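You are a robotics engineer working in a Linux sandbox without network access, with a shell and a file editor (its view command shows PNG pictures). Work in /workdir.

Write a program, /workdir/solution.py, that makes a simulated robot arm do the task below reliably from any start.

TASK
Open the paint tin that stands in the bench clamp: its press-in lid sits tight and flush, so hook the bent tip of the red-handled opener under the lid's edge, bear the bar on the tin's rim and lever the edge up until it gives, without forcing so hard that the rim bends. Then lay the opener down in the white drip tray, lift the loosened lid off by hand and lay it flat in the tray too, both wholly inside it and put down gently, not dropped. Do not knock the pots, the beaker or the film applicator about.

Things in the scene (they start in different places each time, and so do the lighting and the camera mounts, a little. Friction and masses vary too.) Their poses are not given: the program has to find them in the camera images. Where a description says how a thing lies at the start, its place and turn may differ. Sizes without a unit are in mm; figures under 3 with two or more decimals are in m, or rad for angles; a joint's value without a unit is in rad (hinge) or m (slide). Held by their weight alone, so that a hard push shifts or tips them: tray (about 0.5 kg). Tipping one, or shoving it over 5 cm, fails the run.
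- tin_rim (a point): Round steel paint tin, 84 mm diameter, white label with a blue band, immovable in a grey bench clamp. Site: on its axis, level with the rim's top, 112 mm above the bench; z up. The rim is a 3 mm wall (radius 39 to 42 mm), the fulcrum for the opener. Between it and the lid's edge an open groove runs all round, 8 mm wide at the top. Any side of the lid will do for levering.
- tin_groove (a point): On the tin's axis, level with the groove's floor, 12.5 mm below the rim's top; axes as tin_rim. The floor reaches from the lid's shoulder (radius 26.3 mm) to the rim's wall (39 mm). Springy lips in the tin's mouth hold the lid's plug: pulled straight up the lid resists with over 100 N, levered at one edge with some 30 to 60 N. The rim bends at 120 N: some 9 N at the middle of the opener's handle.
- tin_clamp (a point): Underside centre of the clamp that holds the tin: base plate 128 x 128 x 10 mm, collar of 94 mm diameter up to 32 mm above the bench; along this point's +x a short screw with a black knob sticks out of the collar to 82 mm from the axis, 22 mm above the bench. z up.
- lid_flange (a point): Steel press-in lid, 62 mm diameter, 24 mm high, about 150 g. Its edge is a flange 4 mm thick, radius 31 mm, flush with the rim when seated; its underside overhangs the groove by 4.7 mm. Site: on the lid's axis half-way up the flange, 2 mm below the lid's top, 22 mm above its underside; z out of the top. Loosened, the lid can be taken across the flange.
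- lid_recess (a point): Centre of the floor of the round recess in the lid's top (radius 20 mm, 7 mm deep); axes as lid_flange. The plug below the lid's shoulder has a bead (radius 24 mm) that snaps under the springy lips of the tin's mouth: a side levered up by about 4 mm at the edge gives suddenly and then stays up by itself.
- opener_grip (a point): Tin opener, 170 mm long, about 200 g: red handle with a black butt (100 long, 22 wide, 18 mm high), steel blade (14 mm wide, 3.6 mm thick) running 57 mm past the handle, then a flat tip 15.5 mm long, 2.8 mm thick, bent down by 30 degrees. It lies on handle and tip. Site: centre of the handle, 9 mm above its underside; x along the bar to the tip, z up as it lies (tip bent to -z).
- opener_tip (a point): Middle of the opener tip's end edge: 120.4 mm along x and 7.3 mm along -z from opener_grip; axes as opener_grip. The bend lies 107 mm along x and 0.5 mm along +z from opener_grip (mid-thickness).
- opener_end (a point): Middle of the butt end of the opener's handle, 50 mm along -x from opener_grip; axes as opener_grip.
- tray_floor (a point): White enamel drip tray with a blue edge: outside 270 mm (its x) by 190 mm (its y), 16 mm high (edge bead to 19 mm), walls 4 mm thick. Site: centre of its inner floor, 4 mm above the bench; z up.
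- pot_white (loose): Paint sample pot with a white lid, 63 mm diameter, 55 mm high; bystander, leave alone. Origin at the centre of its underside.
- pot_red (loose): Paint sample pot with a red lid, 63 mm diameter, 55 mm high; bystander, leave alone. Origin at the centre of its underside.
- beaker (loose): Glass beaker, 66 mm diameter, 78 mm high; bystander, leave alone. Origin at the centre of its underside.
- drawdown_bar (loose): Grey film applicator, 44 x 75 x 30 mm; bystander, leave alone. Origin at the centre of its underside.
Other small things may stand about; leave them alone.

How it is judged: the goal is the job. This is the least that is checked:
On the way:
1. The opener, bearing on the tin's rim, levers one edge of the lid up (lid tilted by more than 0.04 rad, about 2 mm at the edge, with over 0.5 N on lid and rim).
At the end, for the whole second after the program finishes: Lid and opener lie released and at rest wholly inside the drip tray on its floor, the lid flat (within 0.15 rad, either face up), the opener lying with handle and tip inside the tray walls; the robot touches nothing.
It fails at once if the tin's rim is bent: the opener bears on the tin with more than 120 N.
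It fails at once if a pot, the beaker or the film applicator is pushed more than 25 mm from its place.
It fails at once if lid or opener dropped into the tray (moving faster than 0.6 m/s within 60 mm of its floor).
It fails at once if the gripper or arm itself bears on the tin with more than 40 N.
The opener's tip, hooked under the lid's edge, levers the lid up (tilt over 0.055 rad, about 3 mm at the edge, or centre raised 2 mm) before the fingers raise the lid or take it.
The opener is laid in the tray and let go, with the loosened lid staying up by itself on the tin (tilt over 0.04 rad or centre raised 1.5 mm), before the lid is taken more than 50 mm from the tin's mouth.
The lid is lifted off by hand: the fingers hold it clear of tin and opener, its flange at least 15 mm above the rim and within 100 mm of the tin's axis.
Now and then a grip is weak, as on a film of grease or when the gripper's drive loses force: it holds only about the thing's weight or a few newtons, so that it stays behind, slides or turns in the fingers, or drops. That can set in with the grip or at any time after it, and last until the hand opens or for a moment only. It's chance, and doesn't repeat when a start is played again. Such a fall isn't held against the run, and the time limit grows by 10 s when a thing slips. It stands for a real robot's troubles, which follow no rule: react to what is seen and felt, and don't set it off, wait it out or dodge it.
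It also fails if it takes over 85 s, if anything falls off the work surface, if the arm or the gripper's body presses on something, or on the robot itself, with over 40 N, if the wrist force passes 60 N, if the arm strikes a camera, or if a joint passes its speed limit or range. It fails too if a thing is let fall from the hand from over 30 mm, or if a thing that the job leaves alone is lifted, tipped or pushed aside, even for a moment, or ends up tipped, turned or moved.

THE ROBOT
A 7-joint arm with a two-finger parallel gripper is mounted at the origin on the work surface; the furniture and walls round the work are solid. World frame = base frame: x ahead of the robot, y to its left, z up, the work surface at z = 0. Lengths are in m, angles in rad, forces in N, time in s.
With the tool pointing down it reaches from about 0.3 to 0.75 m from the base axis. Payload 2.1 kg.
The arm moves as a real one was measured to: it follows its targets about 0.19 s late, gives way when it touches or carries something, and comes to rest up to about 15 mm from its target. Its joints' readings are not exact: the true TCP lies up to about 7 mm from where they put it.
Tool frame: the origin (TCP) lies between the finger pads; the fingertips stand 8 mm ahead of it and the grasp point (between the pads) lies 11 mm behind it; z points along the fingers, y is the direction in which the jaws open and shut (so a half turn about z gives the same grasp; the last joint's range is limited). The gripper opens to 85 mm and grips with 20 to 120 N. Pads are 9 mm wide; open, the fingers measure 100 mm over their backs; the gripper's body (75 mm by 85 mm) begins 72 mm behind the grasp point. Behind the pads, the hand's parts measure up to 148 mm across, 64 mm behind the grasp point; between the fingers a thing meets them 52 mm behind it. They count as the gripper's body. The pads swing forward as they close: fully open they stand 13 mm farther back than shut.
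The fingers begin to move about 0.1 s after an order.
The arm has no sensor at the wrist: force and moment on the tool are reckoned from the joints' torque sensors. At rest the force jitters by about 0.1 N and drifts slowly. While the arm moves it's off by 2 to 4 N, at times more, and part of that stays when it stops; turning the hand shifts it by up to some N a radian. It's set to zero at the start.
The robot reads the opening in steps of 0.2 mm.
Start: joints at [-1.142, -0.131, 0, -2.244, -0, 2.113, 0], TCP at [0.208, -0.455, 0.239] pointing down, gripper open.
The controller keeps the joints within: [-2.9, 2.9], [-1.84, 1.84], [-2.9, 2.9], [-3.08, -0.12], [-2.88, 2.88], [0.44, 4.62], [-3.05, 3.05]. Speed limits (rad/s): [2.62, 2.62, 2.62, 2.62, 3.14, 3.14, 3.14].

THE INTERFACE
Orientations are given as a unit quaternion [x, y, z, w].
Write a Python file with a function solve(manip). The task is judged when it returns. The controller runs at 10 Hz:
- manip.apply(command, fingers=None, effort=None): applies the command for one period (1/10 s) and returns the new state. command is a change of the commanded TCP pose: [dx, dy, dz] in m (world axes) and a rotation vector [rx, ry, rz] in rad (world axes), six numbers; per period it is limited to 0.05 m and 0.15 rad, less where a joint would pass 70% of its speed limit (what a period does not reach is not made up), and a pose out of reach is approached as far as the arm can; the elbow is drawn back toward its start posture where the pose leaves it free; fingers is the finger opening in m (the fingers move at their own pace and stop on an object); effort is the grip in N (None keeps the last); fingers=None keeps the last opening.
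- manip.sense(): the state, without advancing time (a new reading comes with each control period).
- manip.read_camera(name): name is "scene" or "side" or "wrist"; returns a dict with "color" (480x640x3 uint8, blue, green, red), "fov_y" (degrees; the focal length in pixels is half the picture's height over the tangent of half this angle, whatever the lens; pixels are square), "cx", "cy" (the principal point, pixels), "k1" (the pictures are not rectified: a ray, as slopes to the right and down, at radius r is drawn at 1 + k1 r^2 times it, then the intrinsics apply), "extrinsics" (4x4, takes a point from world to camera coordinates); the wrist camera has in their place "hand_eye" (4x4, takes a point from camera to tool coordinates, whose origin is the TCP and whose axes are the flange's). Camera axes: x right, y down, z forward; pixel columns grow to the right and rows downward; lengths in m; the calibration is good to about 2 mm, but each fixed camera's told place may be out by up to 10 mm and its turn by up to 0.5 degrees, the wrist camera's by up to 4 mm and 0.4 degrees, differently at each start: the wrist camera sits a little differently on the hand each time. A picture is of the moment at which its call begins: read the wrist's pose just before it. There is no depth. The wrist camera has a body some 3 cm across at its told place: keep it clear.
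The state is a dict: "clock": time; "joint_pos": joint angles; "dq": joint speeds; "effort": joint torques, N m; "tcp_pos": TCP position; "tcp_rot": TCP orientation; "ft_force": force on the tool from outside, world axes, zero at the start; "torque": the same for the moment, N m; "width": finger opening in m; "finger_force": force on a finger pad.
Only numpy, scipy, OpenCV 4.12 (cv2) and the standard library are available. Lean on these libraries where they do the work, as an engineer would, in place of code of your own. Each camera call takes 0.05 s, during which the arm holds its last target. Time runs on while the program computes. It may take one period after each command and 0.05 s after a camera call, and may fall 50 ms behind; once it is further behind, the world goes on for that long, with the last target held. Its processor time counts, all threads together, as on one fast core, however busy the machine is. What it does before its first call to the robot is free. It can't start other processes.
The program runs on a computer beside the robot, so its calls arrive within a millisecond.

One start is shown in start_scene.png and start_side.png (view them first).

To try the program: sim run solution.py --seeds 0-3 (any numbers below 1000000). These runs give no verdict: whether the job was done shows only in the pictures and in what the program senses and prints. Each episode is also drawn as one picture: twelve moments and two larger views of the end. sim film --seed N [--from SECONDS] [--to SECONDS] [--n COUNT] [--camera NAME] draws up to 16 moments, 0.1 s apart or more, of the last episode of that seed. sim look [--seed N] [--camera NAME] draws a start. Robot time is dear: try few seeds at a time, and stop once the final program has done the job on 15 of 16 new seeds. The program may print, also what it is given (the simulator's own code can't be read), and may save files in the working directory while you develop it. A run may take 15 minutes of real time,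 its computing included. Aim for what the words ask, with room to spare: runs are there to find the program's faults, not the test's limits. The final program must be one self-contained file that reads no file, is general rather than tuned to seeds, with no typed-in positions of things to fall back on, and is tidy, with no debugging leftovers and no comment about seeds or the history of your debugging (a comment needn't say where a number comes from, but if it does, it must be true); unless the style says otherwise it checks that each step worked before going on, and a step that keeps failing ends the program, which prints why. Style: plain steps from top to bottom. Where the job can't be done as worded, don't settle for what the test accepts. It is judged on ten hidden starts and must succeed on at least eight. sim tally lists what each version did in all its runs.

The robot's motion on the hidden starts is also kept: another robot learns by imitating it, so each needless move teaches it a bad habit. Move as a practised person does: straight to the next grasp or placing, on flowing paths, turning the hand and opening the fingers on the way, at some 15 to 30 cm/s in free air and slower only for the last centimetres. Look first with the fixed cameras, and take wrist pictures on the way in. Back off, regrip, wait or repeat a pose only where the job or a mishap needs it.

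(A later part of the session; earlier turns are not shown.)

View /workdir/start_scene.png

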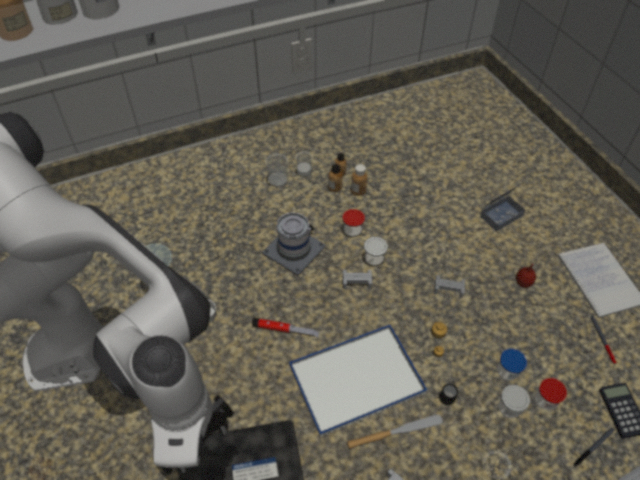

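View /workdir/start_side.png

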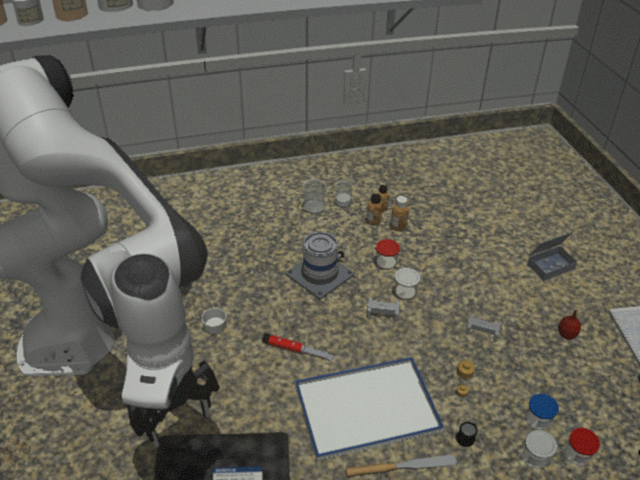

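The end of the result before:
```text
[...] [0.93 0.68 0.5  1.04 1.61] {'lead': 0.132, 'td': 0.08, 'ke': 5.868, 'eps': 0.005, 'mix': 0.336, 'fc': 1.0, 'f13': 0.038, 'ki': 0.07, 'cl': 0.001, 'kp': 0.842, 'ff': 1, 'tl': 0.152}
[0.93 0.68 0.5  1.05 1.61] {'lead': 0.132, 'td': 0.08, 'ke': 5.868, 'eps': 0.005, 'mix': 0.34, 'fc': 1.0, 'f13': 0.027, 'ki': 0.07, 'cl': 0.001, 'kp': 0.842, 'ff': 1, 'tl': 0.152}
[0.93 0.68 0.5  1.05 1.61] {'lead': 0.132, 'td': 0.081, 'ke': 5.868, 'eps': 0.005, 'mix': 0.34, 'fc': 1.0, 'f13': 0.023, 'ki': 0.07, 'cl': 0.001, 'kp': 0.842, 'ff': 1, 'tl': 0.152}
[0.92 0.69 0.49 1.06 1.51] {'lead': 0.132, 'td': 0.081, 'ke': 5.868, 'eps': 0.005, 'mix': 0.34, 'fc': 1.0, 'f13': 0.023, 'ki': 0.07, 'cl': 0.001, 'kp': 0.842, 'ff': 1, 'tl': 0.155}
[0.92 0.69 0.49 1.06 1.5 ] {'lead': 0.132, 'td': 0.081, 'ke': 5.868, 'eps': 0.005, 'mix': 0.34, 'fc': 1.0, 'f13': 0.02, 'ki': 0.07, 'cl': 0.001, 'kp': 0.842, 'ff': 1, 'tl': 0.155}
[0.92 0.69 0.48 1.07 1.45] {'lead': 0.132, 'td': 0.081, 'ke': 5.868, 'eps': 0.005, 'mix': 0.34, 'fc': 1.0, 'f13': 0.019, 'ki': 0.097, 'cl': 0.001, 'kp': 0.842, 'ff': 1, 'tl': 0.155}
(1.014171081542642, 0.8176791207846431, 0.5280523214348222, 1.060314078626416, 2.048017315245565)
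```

```bash
cd /workdir; python3 - <<'E'
s=open('lib.py').read()
a=s.index("DEAD_BAND = ");b=s.index("LAG = 0.18")
s=s[:a]+'''JOINT_STIFFNESS = np.diag([25.0, 19.0, 31.0, 15.5, 22.0, 15.5, 6.2])
FLANGE_STIFFNESS = np.diag([260.0] * 3 + [6.0] * 3)
JOINT_DAMPING = np.diag([4.0, 6.0, 5.0, 5.0, 3.0, 2.0, 1.0])
FLANGE_DAMPING = np.diag([33.0] * 3 + [0.9] * 3)
FRICTION = np.array([0.0, 0.47, 0.0, 0.40, 0.57, 0.34, 0.19])
FLANGE_TO_TCP = 0.183
'''+s[b:]
a=s.index("    def tick(self)");b=s.index("    def run(self")
s=s[:a]+'''    def velocity(self, t):
        return twist(self.pose(t + 0.05), self.pose(t - 0.05)) / 0.1

    def tick(self):
        self.state = self.manip.sense()
        t, joints, (p, R) = self.state["clock"], self.state["joint_pos"], self.tcp
        self.moves = [m for m in self.moves if m[0] + m[1] > t - 0.5]
        J, F = jacobian(joints, p), jacobian(joints, p - FLANGE_TO_TCP * R[:, 2])
        inverse = np.linalg.pinv(J)
        self.error = twist(self.pose(t - LAG), (p, R))
        error = inverse @ (self.error + 0.08 * (self.velocity(t - LAG) - J @ self.state["dq"]))
        speed = inverse @ self.velocity(t + 0.12)
        self.sliding += 0.35 * (np.tanh((speed + 5.5 * error) / 0.006) - self.sliding)
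        torque = FRICTION * self.sliding + (JOINT_DAMPING + F.T @ FLANGE_DAMPING @ F) @ speed + self.load * J[2]
        give = np.linalg.solve(JOINT_STIFFNESS + F.T @ FLANGE_STIFFNESS @ F, torque)
        offset = J @ (give - 0.16 * speed + 0.8 * error)
        p, R = self.pose(t + 0.1)
        command = twist((p + offset[:3], Rot.from_rotvec(offset[3:]).as_matrix() @ R), self.sent)
        command /= max(1, np.linalg.norm(command[:3]) / 0.049, np.linalg.norm(command[3:]) / 0.149)
        self.sent = self.sent[0] + command[:3], Rot.from_rotvec(command[3:]).as_matrix() @ self.sent[1]
        self.state = self.manip.apply(command, fingers=self.fingers, effort=self.effort)

'''+s[b:]
s=s.replace("self.moves, self.bias, self.mount = [], np.zeros(7)","self.moves, self.sliding, self.mount = [], np.zeros(7)").replace("self.touching = False","self.load = 0.0")
a=s.index("def locate_held");b=s.index("def mount_error")
s=s[:a]+'''def locate_held(views, origin, R):
    """Pose of the opener in the hand, from its rivets and the end of its tip; views in tool axes."""
    def pose(x):
        return x[:3], R @ bar_rot(x[3], x[4])
    def pixels(x, points):
        o, r = pose(x)
        return views[0].project(o + points @ r.T)
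    guess = np.r_[origin, 0, 0]
    seen = find_rivets(views[-1], pixels(guess, RIVETS))
    if seen is None:
        return None
    x = least_squares(lambda x: (pixels(np.r_[x, 0], RIVETS) - seen).ravel(), guess[:4], method="lm").x
    o, r = pose(np.r_[x, 0])
    line = TIP_EDGE + np.arange(-0.006, 0.006, 0.0001)[:, None] * [1, 0, 0]
    strip = o + (line[:, None] + np.linspace(-0.005, 0.005, 11)[:, None] * [0, 1, 0]) @ r.T
    colours = np.array([view.sample(strip) for view in views])
    slope = np.median(gaussian_filter1d(np.log(colours + 10), 4, axis=1, order=1), axis=2)
    edge = np.sqrt(np.linalg.norm(slope, axis=2) + 4 * np.abs(slope[..., 0] - slope[..., 2])).mean(0)
    row = views[0].project(o + r @ line[edge.argmax()])[1]
    fit = least_squares(lambda x: np.r_[(pixels(x, RIVETS) - seen).ravel(), pixels(x, TIP_EDGE)[1] - row],
                        np.r_[x, 0], method="lm")
    return pose(fit.x)


'''+s[b:]
s=s.replace("round(np.median(fit.fun[wanted==r])*1000,2)","round(float(np.median(fit.fun[wanted==r]))*1000,2)")
open('lib.py','w').write(s)
s=open('p3.py').read()
s=s.replace("arm.touching=True; arm.wait(.6); arm.touching=False","arm.wait(.6); arm.load=2").replace("    arm.touching=True\n","")
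s=s.replace("w,h=arm.look(); o,r=locate_held(h,o,r)","w,h=arm.look(); H.append(h); o,r=locate_held(H,o,r)").replace("    def held():","    H=[]\n    def held():")
s=s.replace("    arm.run(.6); w=held()","    arm.wait(.4); held(); arm.wait(.3); held()\n    arm.run(.6); w=held()")
s=s.replace("w=held(); tin=locate_tin(w,tin,.008)","w=arm.look()[0]; tin=locate_tin(w,tin,.008)")
s=s.replace("    arm.move(1.5,tin-.08*u+.03*UP,pitch=rad(-90+15)*0-rad(35)); arm.run(); arm.look()\n","")
open('p3.py','w').write(s)
E
cat lib.py p3.py rec.py > try.py; sim run try.py --seeds 5; python3 z.py 17683 220,420,0,200,2 $(seq 6 20)
```

View /workdir/m.png

```text
seed 5: ran (15.85 s)
  peaks (forces smoothed over 0.04 s; joint_speed as a share of its limit): {'wrist_N': 5.2, 'joint_speed': 0.41}
  printed:
    mount [ 2.5173  1.773  -0.7865]
    2.1 opener [548.515  -76.6404   7.07  ] 1.7013802249866028 [ 6.8389  5.3229  1.0719  5.5894 -4.4427 -6.8624]
    2.95 opener [550.3434 -77.1942   7.5113] 1.7003334839441797 [ 0.5836 -0.1683 -0.9211  0.3226 -3.3009 -1.4723]
    4.15 [-2.0856  0.0621 -0.4996  3.4013  3.5489  1.2155] 0.017278 100.68420619459118
    4.2 held [-9.9772  0.3849 -3.0814] [ 0.3255 -0.9366 -0.    ] [-96.6136   1.0695  54.3336]
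    4.65 held [-9.9997  0.4117 -2.9657] [ 0.3777 -0.7179 -0.0009] [-96.4279   1.2057  54.6269]
    5.0 held [-10.0112   0.3999  -2.9553] [ 0.3219 -0.7179 -0.0002] [-96.4225   1.0768  54.6129]
    5.75 held [-9.9749  0.3514 -3.0333] [ 0.3318 -0.6451 -0.0003] [-96.3508   1.0491  54.8345]
       tin [560.3201 145.2615 109.8549] 0.44 [(60, 0.02), (50, -0.03), (29, 0.02)] 125
       tin [562.3301 145.8878 111.1165] 0.5 [(51, 0.01), (46, -0.0), (43, -0.01)] 140
       tin [562.4334 145.9723 110.9533] 0.48 [(55, 0.0), (47, 0.0), (44, 0.01)] 145
    7.35 tip r 34.5 y 1.3 z 4.0 heel 39.5 14.5 th 71.5 [ 0.6  1.  -0.1  1.6 -3.1  0.3] F [ 0.1 -1.8 -4. ] M [-0.36 -0.41 -0.12]
    7.45 tip r 35.0 y 1.2 z 3.9 heel 39.9 14.4 th 71.6 [ 0.7 -0.7 -0.1  2.6 -3.2 -3. ] F [-0.1 -1.4 -3.9] M [-0.27 -0.41 -0.08]
    7.55 tip r 37.1 y 0.1 z 3.8 heel 42.1 14.2 th 71.6 [ 0.7 -0.3 -0.1  3.6 -3.2 -2.6] F [ 1.  -2.  -3.5] M [-0.46 -0.86  0.14]
    7.65 tip r 38.3 y -1.1 z 3.5 heel 43.2 14.0 th 71.6 [ 0.3  2.  -0.5  4.5 -2.4  1.1] F [ 0.4 -2.2 -3. ] M [-0.39 -0.68  0.1 ]
    7.75 tip r 37.4 y -1.4 z 3.1 heel 42.4 13.5 th 71.6 [-0.3  3.5 -1.3  4.8 -0.8  3.1] F [-0.  -2.  -2.1] M [-0.36 -0.46  0.02]
    7.85 tip r 35.4 y -0.8 z 1.2 heel 40.3 11.7 th 71.6 [-0.8  3.  -2.4  4.8  0.4  1.4] F [-0.  -2.1 -4.4] M [-0.26 -0.42 -0.07]
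    7.95 tip r 34.2 y 0.3 z -2.6 heel 39.1 7.9 th 71.6 [-0.7  1.2 -2.5  4.6  0.1 -2.1] F [ 1.5 -1.4 -3.5] M [-0.28 -0.91  0.17]
    8.05 tip r 34.1 y 0.2 z -6.4 heel 39.1 4.1 th 71.6 [-0.   0.2 -0.9  4.5 -2.2 -2.3] F [ 1.9 -2.6 -3.1] M [-0.73 -1.15  0.13]
    8.15 tip r 33.7 y -1.0 z -8.4 heel 38.7 2.1 th 71.5 [-0.   0.6  0.7  3.8 -3.  -0.8] F [ 3.  -1.9 -2.1] M [-0.55 -1.6   0.33]
    8.25 tip r 33.2 y -1.2 z -9.0 heel 38.2 1.4 th 71.5 [-1.   0.9  0.6  2.  -1.3 -0.5] F [ 2.5 -1.7 -1.9] M [-0.56 -1.33  0.28]
    8.35 tip r 33.0 y -0.8 z -9.5 heel 38.0 0.9 th 71.5 [-1.2  0.7 -0.8  1.8 -0.7 -1.2] F [ 1.7 -2.2 -0.6] M [-0.74 -1.01  0.24]
    8.45 tip r 33.4 y -0.9 z -10.0 heel 38.4 0.4 th 71.6 [-0.8  0.7 -2.2  3.  -0.9 -1. ] F [ 1.8 -2.   0.1] M [-0.57 -1.08  0.28]
    8.55 tip r 33.8 y -1.1 z -10.5 heel 38.8 -0.0 th 71.6 [-0.7  1.3 -3.2  3.8 -0.5 -0.4] F [ 2.  -2.1  1.1] M [-0.64 -1.17  0.31]
    8.65 tip r 33.8 y -1.4 z -10.6 heel 38.7 -0.1 th 71.6 [-0.7  1.8 -3.6  4.2  0.3 -0.2] F [ 1.9 -2.3  1.6] M [-0.71 -1.04  0.31]
    8.75 tip r 33.8 y -1.4 z -10.6 heel 38.7 -0.1 th 71.6 [-0.9  1.8 -3.7  4.5  1.3 -0.4] F [ 1.6 -2.3  1.8] M [-0.67 -0.97  0.31]
    8.85 tip r 33.8 y -1.4 z -10.7 heel 38.8 -0.2 th 71.6 [-1.   1.8 -3.7  4.8  1.4 -0.1] F [ 1.2 -2.1  2.2] M [-0.67 -0.89  0.27]
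    9.00 tip r 33.8 y -1.5 z -10.7 heel 38.7 -0.3 th 71.6 [-0.8  1.9 -3.6  4.4  1.2  1.7] F [ 1.1 -2.1  2. ] M [-0.63 -0.83  0.23]
    9.10 tip r 33.7 y -1.6 z -10.7 heel 38.6 -0.2 th 71.6 [-0.8  1.8 -3.6  4.2  1.3  2.4] F [ 1.2 -2.   2.2] M [-0.69 -0.89  0.26]
    9.20 tip r 33.1 y -2.1 z -10.7 heel 38.1 -0.2 th 71.4 [-0.9  1.8 -3.6  4.1  1.7  2.7] F [ 1.5 -2.8  2.6] M [-0.97 -0.95  0.29]
    9.30 tip r 32.5 y -2.5 z -10.9 heel 37.5 -0.4 th 71.0 [-1.3  1.2 -3.6  5.   2.5  3.9] F [ 1.3 -2.6  3.8] M [-1.03 -0.86  0.25]
    9.45 tip r 32.3 y -2.5 z -10.9 heel 37.5 -0.6 th 70.0 [-2.3  0.5 -3.   5.9  1.2  1.6] F [ 0.9 -2.8  2.8] M [-1.08 -0.8   0.15]
    9.55 tip r 31.9 y -2.4 z -10.7 heel 37.3 -0.4 th 69.1 [-2.5  0.4 -2.8  7.1 -0.5 -0.5] F [ 0.3 -2.8  2.3] M [-1.01 -0.44  0.01]
    9.65 tip r 31.2 y -2.0 z -10.3 heel 36.9 -0.2 th 67.7 [-2.5  0.  -2.7  8.6 -0.8 -1. ] F [ 1.4 -3.8  2. ] M [-1.41 -0.92  0.16]
    9.75 tip r 30.8 y -1.3 z -10.4 heel 36.7 -0.4 th 66.3 [-2.2 -0.5 -2.4  6.5 -0.1 -1.3] F [ 1.1 -3.8  1. ] M [-1.4  -0.79  0.06]
    9.90 tip r 31.0 y -0.7 z -10.5 heel 37.3 -0.7 th 64.2 [-1.5 -0.9 -1.5  5.4 -0.9 -2.1] F [ 1.3 -2.9  0.2] M [-1.02 -0.77  0.01]
    10.00 tip r 29.8 y -0.3 z -10.1 heel 36.3 -0.5 th 62.4 [-1.2 -0.7 -1.3 10.1 -2.9 -2.3] F [ 0.8 -3.7 -0.8] M [-1.17 -0.33 -0.18]
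    10.10 tip r 28.4 y 0.3 z -9.8 heel 35.4 -0.5 th 60.1 [-1.1 -1.8 -1.3 10.7 -4.5 -2.8] F [ 0.8 -3.7 -1.6] M [-1.12 -0.24 -0.24]
    10.20 tip r 29.5 y 0.4 z -10.2 heel 36.7 -1.2 th 58.0 [-0.9 -2.5 -0.5  3.6 -5.2 -4. ] F [ 0.9 -3.3 -0.9] M [-1.13 -0.54 -0.22]
    10.35 tip r 29.2 y 0.5 z -10.2 heel 36.9 -1.6 th 55.2 [-0.5 -0.8  0.7  2.  -5.5 -4. ] F [ 0.6 -3.4 -0.5] M [-1.2  -0.3  -0.44]
    10.45 tip r 26.4 y 1.0 z -9.2 heel 34.5 -0.8 th 53.0 [-0.5 -1.3  0.2  9.5 -6.  -4.4] F [ 1.4 -2.2 -1.4] M [-0.8  -0.11 -0.14]
    10.55 tip r 25.9 y 2.0 z -8.6 heel 34.3 -0.7 th 50.3 [-0.5 -3.8 -0.8 11.5 -6.7 -5.3] F [ 0.3 -3.1 -2.3] M [-0.94  0.26 -0.42]
    10.65 tip r 28.4 y 2.0 z -8.0 heel 37.2 -0.5 th 47.7 [ 0.3 -3.8 -0.3  3.4 -7.4 -6.3] F [-0.  -2.5 -0.7] M [-0.92 -0.11 -0.56]
    10.80 tip r 29.0 y 1.7 z -5.6 heel 38.2 1.4 th 44.6 [ 1.1 -0.1 -0.7 -0.8 -4.1 -4.3] F [-1.1 -2.5  1.2] M [-1.16  0.12 -0.59]
    10.90 tip r 26.3 y 2.5 z -4.2 heel 35.7 2.5 th 42.5 [ 1.1 -0.1 -2.9  9.6 -2.8 -4.7] F [-2.  -2.4  0.8] M [-1.22  0.79 -0.81]
    11.00 tip r 24.7 y 3.3 z -4.5 heel 34.5 1.7 th 39.6 [ 1.4 -2.7 -4.3 13.3 -3.5 -5.5] F [-2.2 -2.8 -2. ] M [-0.82  1.32 -0.84]
    11.10 tip r 27.1 y 2.6 z -6.5 heel 37.1 -0.8 th 36.9 [ 1.8 -3.8 -2.7  4.1 -4.  -6.8] F [-0.4 -3.3 -0.2] M [-0.98  0.12 -0.95]
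    11.25 tip r 27.2 y 0.6 z -6.6 heel 37.5 -1.3 th 34.0 [ 1.2 -0.4  0.8 -0.9 -2.8 -4.8] F [-1.8 -2.9  1.4] M [-0.96  0.36 -1.13]
    11.35 tip r 25.4 y -0.6 z -4.8 heel 35.9 0.1 th 32.2 [ 0.  -0.4 -0.1  9.3  0.2 -4.8] F [-1.6 -4.1 -1.6] M [-0.86  1.41 -1.26]
    11.45 tip r 25.3 y 0.7 z -4.5 heel 36.0 -0.0 th 29.9 [-1.2 -1.9 -2.3 18.2  3.4 -2.5] F [-1.5 -3.6  0.1] M [-1.1   0.89 -1.28]
    11.55 tip r 26.6 y 3.1 z -4.9 heel 37.4 -0.9 th 27.3 [ 0.3 -2.  -1.8 13.6  0.7 -0.4] F [-1.1 -3.5  1.1] M [-1.12  0.2  -1.33]
    11.70 tip r 27.0 y 3.0 z -3.9 heel 38.0 -0.4 th 24.5 [ 3.2 -0.6  0.   0.8 -6.5 -0.9] F [-1.6 -1.7  1.5] M [-0.59  0.47 -0.75]
    11.80 tip r 25.9 y 1.8 z -3.1 heel 37.1 0.1 th 23.1 [ 2.4 -0.2 -0.7  4.7 -7.4 -4.7] F [-4.1 -0.2  0.2] M [-0.22  1.47 -0.71]
    11.90 tip r 25.2 y 1.5 z -3.0 heel 36.4 -0.1 th 21.4 [ 1.  -0.9 -1.7 10.8 -5.3 -5.4] F [-3.8 -1.5 -0.3] M [-0.45  1.42 -1.02]
    12.00 tip r 25.1 y 2.0 z -2.9 heel 36.4 -0.4 th 19.6 [ 0.9 -1.5 -1.3  8.7 -3.2 -3.3] F [-2.3 -3.1  1. ] M [-0.98  0.65 -1.42]
    12.15 tip r 25.2 y 2.1 z -2.5 heel 36.6 -0.3 th 17.8 [ 1.7 -1.6 -0.2 -0.6 -6.  -1.3] F [-3.7 -2.8 -0.1] M [-0.63  1.36 -1.53]
    12.25 tip r 25.1 y 2.0 z -2.3 heel 36.5 -0.3 th 17.0 [ 1.5 -1.5 -0.4  0.2 -7.4 -3.8] F [-3.9 -2.7  0.1] M [-0.61  1.42 -1.4 ]
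    12.35 tip r 25.1 y 2.0 z -2.0 heel 36.5 -0.1 th 16.3 [ 1.1 -1.5 -0.7  4.  -6.2 -5.8] F [-3.9 -1.4 -0.7] M [-0.35  1.57 -1.2 ]
    12.45 tip r 25.0 y 2.2 z -1.9 heel 36.5 -0.1 th 15.6 [ 1.3 -1.5 -0.8  3.1 -4.  -4.4] F [-3.6 -3.  -1.2] M [-0.53  1.55 -1.65]
    12.60 tip r 24.9 y 2.0 z -2.1 heel 36.4 -0.4 th 15.4 [ 1.7 -1.7 -0.2 -0.5 -3.7 -1.4] F [-4.5 -1.6 -0.1] M [-0.38  1.5  -1.24]
    12.70 tip r 25.0 y 1.9 z -1.8 heel 36.4 -0.1 th 15.3 [ 1.5 -1.7 -0.1 -0.5 -3.1 -2. ] F [-4.9 -1.3 -0.4] M [-0.3   1.71 -1.21]
    12.80 tip r 25.0 y 1.8 z -1.6 heel 36.4 0.1 th 15.3 [ 1.3 -1.7 -0.3 -1.  -1.9 -2.6] F [-5.  -0.9 -0.4] M [-0.28  1.68 -1.07]
    12.90 tip r 25.0 y 1.8 z -1.5 heel 36.4 0.2 th 15.2 [ 1.2 -1.7 -0.4 -1.7 -1.5 -2.5] F [-4.8 -0.9 -0.7] M [-0.3   1.75 -1.11]
    13.00 tip r 25.0 y 1.7 z -1.4 heel 36.4 0.3 th 15.2 [ 1.2 -1.7 -0.5 -2.6 -1.5 -2.1] F [-4.9 -1.1 -0.9] M [-0.3   1.82 -1.12]
    13.10 tip r 25.1 y 1.6 z -1.2 heel 36.5 0.5 th 15.1 [ 1.2 -1.7 -0.5 -3.3 -1.5 -1.8] F [-4.2 -0.9 -1.3] M [-0.26  1.82 -1.14]
    13.20 tip r 25.6 y 1.3 z -1.0 heel 37.0 0.7 th 15.1 [ 1.  -2.5 -0.2 -4.  -1.3 -1.3] F [-3.6 -1.8 -1.7] M [-0.37  1.77 -1.36]
    13.30 tip r 27.3 y 0.9 z -0.6 heel 38.8 1.0 th 15.2 [ 0.6 -3.8  0.4 -4.4 -0.9 -0.5] F [-3.7 -2.5 -1.5] M [-0.5   1.76 -1.63]
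    13.40 tip r 30.9 y 0.3 z 0.1 heel 42.3 1.8 th 15.2 [-0.1 -4.4  0.9 -3.1 -0.1 -1.1] F [-4.7 -2.4 -1.5] M [-0.42  1.96 -1.54]
    13.50 tip r 35.6 y -0.6 z 1.6 heel 47.0 3.2 th 15.2 [-0.6 -3.5  1.1 -1.8  0.2 -1.9] F [-4.8 -2.4 -2.3] M [-0.25  2.14 -1.46]
    13.60 tip r 39.7 y -0.5 z 3.1 heel 51.2 4.7 th 15.2 [-0.9 -1.5  0.9 -2.9 -0.1  0.1] F [-4.4 -2.6 -2.7] M [-0.39  2.16 -1.48]
    13.70 tip r 41.7 y 0.2 z 5.7 heel 53.2 7.4 th 15.2 [-0.4  0.3  2.1 -3.1 -0.6  1. ] F [-5.1 -2.6 -3.1] M [-0.37  2.31 -1.54]
    13.80 tip r 41.3 y 0.4 z 10.5 heel 52.8 12.1 th 15.2 [ 0.2  0.7  3.8 -2.7 -0.4 -0.8] F [-4.1 -3.7 -3.2] M [-0.51  2.23 -1.73]
    13.90 tip r 39.9 y 0.2 z 17.1 heel 51.4 18.8 th 15.2 [ 0.2 -0.1  4.2 -2.7 -1.3 -1.8] F [-4.7 -3.7 -1.7] M [-0.73  2.01 -1.88]
    14.00 tip r 39.3 y -0.2 z 24.0 heel 50.7 25.7 th 15.3 [-0.3 -1.5  3.1 -2.6 -1.9 -1.8] F [-4.3 -3.2  0.9] M [-0.98  1.3  -1.64]
    14.10 tip r 40.0 y -0.5 z 29.5 heel 51.5 31.2 th 15.3 [-0.8 -2.   1.5 -2.  -1.  -1.5] F [-4.2 -2.3 -0.6] M [-0.61  1.73 -1.45]
    14.20 tip r 41.2 y -0.4 z 32.5 heel 52.7 34.2 th 15.3 [-0.9 -1.2  0.6 -1.4  0.4 -1. ] F [-4.5 -2.6 -0.9] M [-0.58  1.8  -1.49]
    14.30 tip r 41.9 y -0.6 z 33.0 heel 53.3 34.7 th 15.3 [-0.7 -0.   0.6 -1.4  1.9 -1.3] F [-4.4 -3.1 -1.9] M [-0.57  1.95 -1.58]
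    14.40 tip r 41.2 y -0.5 z 33.0 heel 52.7 34.7 th 15.3 [-0.7  0.6  0.9 -1.   2.3 -0.7] F [-4.2 -2.8 -1.7] M [-0.51  1.94 -1.47]
    14.50 tip r 40.1 y -0.2 z 33.1 heel 51.6 34.7 th 15.3 [-0.6 -0.1  0.9 -1.2  0.7 -0.5] F [-4.5 -2.6 -1.6] M [-0.52  1.96 -1.51]
    14.55 held [-10.0468   0.3681  -2.6222] [ 0.3473 -0.4995 -0.0005] [-96.3159   1.0982  54.7022]
    log 17683
seed 5 drawn, picture: /workdir/pics/film_21_5.png
1 run
```

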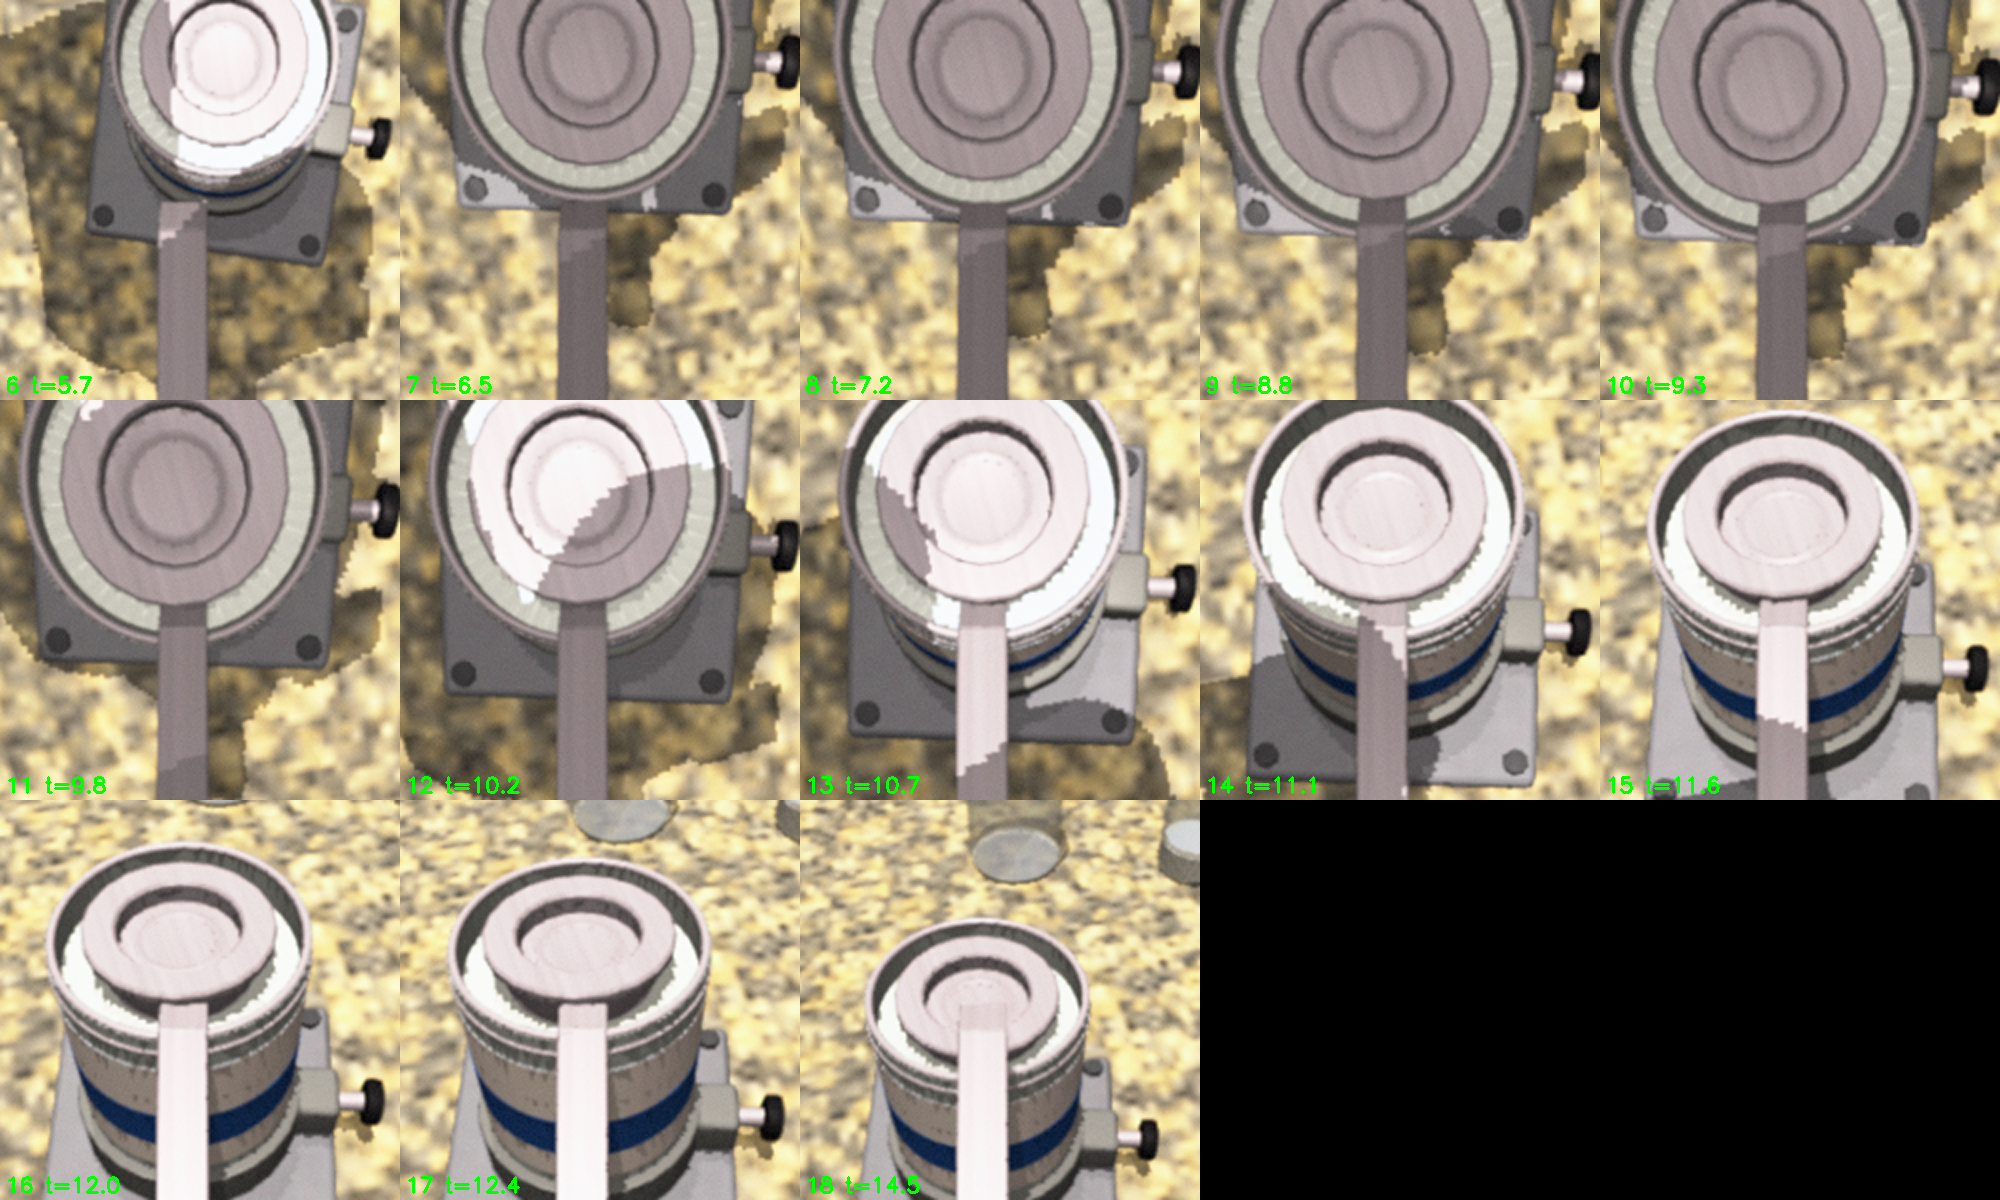

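```bash
cd /workdir; cp d/run_17683.pkl d/run_b.pkl; cat > fit2.py <<'E'
from plant import *
def prep(k):
    log,pics=load(k);s0=pics[0][1]
    P=(s0['tcp_pos'].copy(),Rot.from_quat(s0['tcp_rot']).as_matrix());q0=s0['joint_pos'];Ps=[]
    for c,*_ in log: P=(P[0]+c[:3],Rot.from_rotvec(c[3:]).as_matrix()@P[1]);Ps.append(P)
    Q=np.array([l[3]['joint_pos'] for l in log]);V=np.array([l[3]['dq'] for l in log]);T=np.array([l[3]['clock'] for l in log])
    return q0,Ps,Q,V,T,[dyn(q) for q in Q],{}
L={k:prep(k) for k in 'ab'}
def run(p,k,segs):
    q0,Ps,Q,V,T,Ds,cache=L[k];key=tuple(p[16:19])
    if key not in cache:
        q=q0;o=[]
        for P in Ps: q=ik(q,P,q0,np.array([p[17],p[18],p[16],p[18],p[18],p[18],p[17]]));o.append(q)
        cache[key]=np.array(o)
    QD=cache[key];kt=np.c_[T-.1,T-.1+p[15]].ravel()+p[14];kv=np.stack([np.vstack([q0,QD[:-1]]),QD],1).reshape(-1,7);R=[];O=[]
    for t0,t1,ld in segs:
        i0,i1=np.searchsorted(T,[t0,t1]);i1=min(i1,len(T)-1);q,v=Q[i0],V[i0]
        for i in range(i0,i1):
            ts=np.arange(T[i]+dt/2,T[i+1],dt);us=np.array([np.interp(ts,kt,kv[:,j]) for j in range(7)]).T
            q,v=advance(q,v,us,mats(Ds[i],p),p[7:14],ld*p[19]);e=q-Q[i+1];R.append(np.r_[Ds[i][2]@e*[1,1,1,.3,.3,.3],.02*e]);O.append((T[i+1],v,V[i+1],Ds[i][2]@e))
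    return np.array(R).ravel()*1000,O
SA=((0,3.5,0),(4.7,7.7,1),(13.9,99,1));SB=((0,3.5,0),(4.7,8.0,1),(13.6,99,1))
res=lambda p:np.r_[run(p,'a',SA)[0],run(p,'b',SB)[0]]
p0=np.load('d/p.npy')[:19];p0=np.r_[p0,2]
r=least_squares(res,p0,diff_step=2e-2,x_scale=np.maximum(np.abs(p0),.02),bounds=(np.r_[[0]*15,.005,0,-1,-1,0],np.r_[[50]*15,.1,1,1,1,5]),max_nfev=30)
np.set_printoptions(precision=3);print(r.x,r.fun.reshape(-1,13).std(0),res(p0).reshape(-1,13).std(0));np.save('d/p2.npy',r.x)
np.set_printoptions(precision=0)
for t,v,V,e in run(r.x,'b',SB)[1]:
    if 5.5<t<8.1 or t>13.9 or 2<t<3.5: print('%.2f'%t,v*1000,V*1000,e*1000)
E
OMP_NUM_THREADS=1 python3 fit2.py
```

```text
[ 1.164  0.962  0.946  1.516  0.978  0.935  0.08   0.964  0.881  0.407  0.957  1.311  0.685  0.431  0.062  0.1    0.067 -0.002  0.079  3.957] [0.66  1.386 1.262 0.835 0.353 0.332 0.101 0.049 0.1   0.073 0.036 0.071 0.03 ] [0.769 1.665 1.385 0.854 0.701 0.493 0.242 0.071 0.249 0.071 0.054 0.089 0.069]
2.05 [298. 424.  92. 336. 222. 114. 386.] [298. 423.  89. 344. 223. 105. 382.] [-0.  2.  2. -0. -3.  0.]
2.20 [213. 317.  45. 242.  86.  73. 235.] [227. 318.  38. 244.  79.  69. 244.] [-1.  1.  2.  0. -3. -0.]
2.30 [169. 274.  15. 182. 128.  84. 171.] [170. 264.  14. 171. 129.  77. 170.] [-0.  1.  2.  1. -4. -1.]
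2.40 [136. 233.   2. 128. 121. 117.  89.] [136. 225.  -0. 117. 125. 121.  80.] [-0.  1.  2.  1. -4. -1.]
2.50 [ 99. 179.  -0.  67.  30. 124.   1.] [ 98. 171.   1.  58.  23. 127.   2.] [ 0.  1.  2.  1. -4. -1.]
2.60 [ 85. 140. -25.  12.   0. 122.   0.] [ 63. 130.   1.  -1.  -2. 126.   2.] [ 0.  0.  2.  1. -4. -1.]
2.70 [ 72. 142. -44.   0.   2. 136.   0.] [ 50. 139. -12.   1.  -0. 132.  -2.] [ 0. -0.  2.  0. -4. -2.]
2.80 [ 52. 160. -39.  -0.   2. 161.  -1.] [ 48. 157. -30.   2.  -0. 154.  -2.] [ 0. -1.  2. -0. -4. -3.]
2.90 [ 57. 181. -34.  -1.   2. 179. -41.] [ 54. 182. -28.  -1.   0. 175. -40.] [ 0. -1.  1. -0. -4. -3.]
3.05 [ 59. 168. -16.  -2.   3. 149. -67.] [ 59. 174. -18.  -0.   6. 150. -55.] [ 0. -1.  2. -0. -4. -2.]
3.15 [ 75. 166. -23.  -5.   4. 175. -57.] [ 73. 164. -20.  -8.   2. 177. -50.] [ 0. -1.  2.  0. -5. -2.]
3.25 [ 69. 153. -28.  -2.   9. 160. -45.] [ 76. 156. -35.  -1.  17. 162. -43.] [ 0. -1.  2.  0. -5. -2.]
3.35 [ 46. 116. -29.  -0.  23. 104. -39.] [ 52. 117. -32.   1.  31. 107. -44.] [ 0. -1.  2.  0. -5. -2.]
3.45 [ 29.  59. -30.  -0.  19.  44. -32.] [ 27.  62. -32.  -0.  21.  44. -34.] [ 0. -1.  2.  0. -5. -2.]
5.60 [ 311. -104.  156. -144. -899.  162. 1277.] [ 295. -117.  157. -165. -903.  167. 1268.] [-1. -1. -0. -2. -4. -2.]
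5.70 [ 332.   42.  167.  -56. -906.    0. 1288.] [ 308.   40.  167.  -74. -905.    1. 1264.] [-1.  0. -0. -1. -4. -1.]
5.85 [ 322.  112.  141.   26. -603.  -46.  956.] [ 314.  103.  142.   13. -559.  -24.  914.] [-0.  1. -0. -1. -4. -2.]
5.95 [ 377.  199.  100.  278. -721. -493. 1028.] [ 365.  189.  108.  268. -734. -491. 1046.] [-0.  1.  0. -1. -2. -0.]
6.05 [ 381.  235.   25.  352. -580. -543.  849.] [ 387.  240.   26.  381. -579. -577.  838.] [-0.  1. -0.  1. -3. -0.]
6.15 [ 244.  195.  -15.  200. -273. -157.  463.] [ 236.  203.   -0.  227. -271. -173.  442.] [-1.  1. -1.  2. -4. -2.]
6.25 [ 147.  134. -116.   34.  -87.    0.  144.] [115. 139. -83.  33. -84.  -4. 142.] [-1.  0. -2.  2. -3. -3.]
6.35 [  98.  105. -169.   -0.  -57.    2.   19.] [  73.  110. -159.    0.  -64.    7.   23.] [-1. -0. -1.  2. -3. -2.]
6.45 [  96.   63. -161.   -0.  -30.   48.    1.] [  77.   69. -152.    0.  -38.   49.   -3.] [-1.  0. -1.  3. -4. -2.]
6.55 [ 123.   16. -124.   -2.   -1.  103.    1.] [ 107.   18. -112.   -0.   -1.  108.   -1.] [-1.  1. -1.  3. -5. -1.]
6.70 [117.   0. -69. -10.  -0.  30.  11.] [116.  -2. -52. -14.  -0.  25.  30.] [-1.  1. -0.  3. -5. -0.]
6.80 [ 113.    9. -114.  -30.   -0.    3.   14.] [ 112.    3. -103.  -41.    1.   -2.   23.] [-0.  0. -0.  3. -5. -0.]
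6.90 [  90.   33. -140.  -19.   -1.   37.    1.] [  86.   19. -137.  -33.    1.   43.   -1.] [ 0. -0. -1.  4. -5. -1.]
7.00 [  88.   47. -133.   -1.   -1.   76.    0.] [  75.   43. -125.    3.    0.   77.   -1.] [ 0.  0. -1.  4. -5. -0.]
7.10 [ 111.   40. -107.   -0.   -0.   51.    0.] [ 99.  43. -98.  -1.   0.  55.   1.] [ 0.  1. -1.  4. -4.  1.]
7.20 [128.  18. -90.  -1.  -0.   5.   1.] [122.  19. -80.  -5.   3.  -0.  -1.] [-0.  1. -1.  3. -4.  1.]
7.35 [ 83.   0. -70.  -0.  -0.   1.   2.] [ 83.  -0. -63.   3.   1.   1.  -1.] [ 0.  0. -1.  3. -5. -0.]
7.45 [ 69.   1. -99.  -0.   0.   7.   2.] [ 62.  -1. -93.   2.   2.   5.   1.] [ 0.  0. -1.  3. -5. -1.]
7.55 [  66.    5. -103.   -1.    0.   16.    1.] [ 54.   3. -97.  -2.  -4.  18.   2.] [ 0.  0. -1.  3. -5. -1.]
7.65 [ 83.  18. -87.  -2.   1.  30.   1.] [ 69.   7. -77.   1.  -1.  25.  -1.] [-0.  1. -1.  3. -4. -0.]
7.75 [103.  33. -74.  -6.   2.  36.   2.] [ 93.  14. -67.   4.   0.  29.   0.] [-0.  1. -2.  4. -3.  0.]
7.85 [103.  42. -78. -17.   4.  43.  10.] [ 99.  40. -67. -24.   1.  39.  23.] [-0.  1. -3.  4. -2.  0.]
7.95 [ 87.  44. -89. -25.   3.  54.  21.] [ 85.  54. -81. -34.   1.  62.  32.] [ 0.  1. -2.  4. -3.  1.]
8.05 [ 71.  37. -95. -15.   3.  57.  10.] [ 63.  52. -87. -13.  -1.  86.  16.] [ 0.  0. -1.  4. -3.  0.]
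14.00 [ -20. -127.    7.   -1.  -56.  -80.   95.] [ -17. -130.    8.    3.  -57.  -82.   93.] [ 1. -0.  2. -3. -5. -1.]
14.10 [-34. -82.   4.  -2. -42. -62.  46.] [-32. -91.  -2.   2. -43. -71.  48.] [ 1. -0.  1. -3. -4. -1.]
14.20 [-30. -31.   9.  -4. -20. -22.   6.] [-33. -31.   9.   1. -17. -28.   0.] [ 1. -0.  1. -3. -4. -1.]
14.30 [-12.  -1.  17.  -6.  -8.  -0.  10.] [-10.   2.  14.   0.  -4.  -4.  12.] [ 1.  0.  1. -3. -3. -0.]
14.40 [-4. -1. 22. -7. -7. -0. 27.] [-6. -0. 18.  2. -8. -2. 33.] [ 0.  0.  1. -2. -3.  0.]
14.50 [-5. -1. 18. -3. -5. -0. 10.] [-1. -1. 19. -2. -2. -2.  4.] [ 0.  0.  0. -2. -3. -0.]
```

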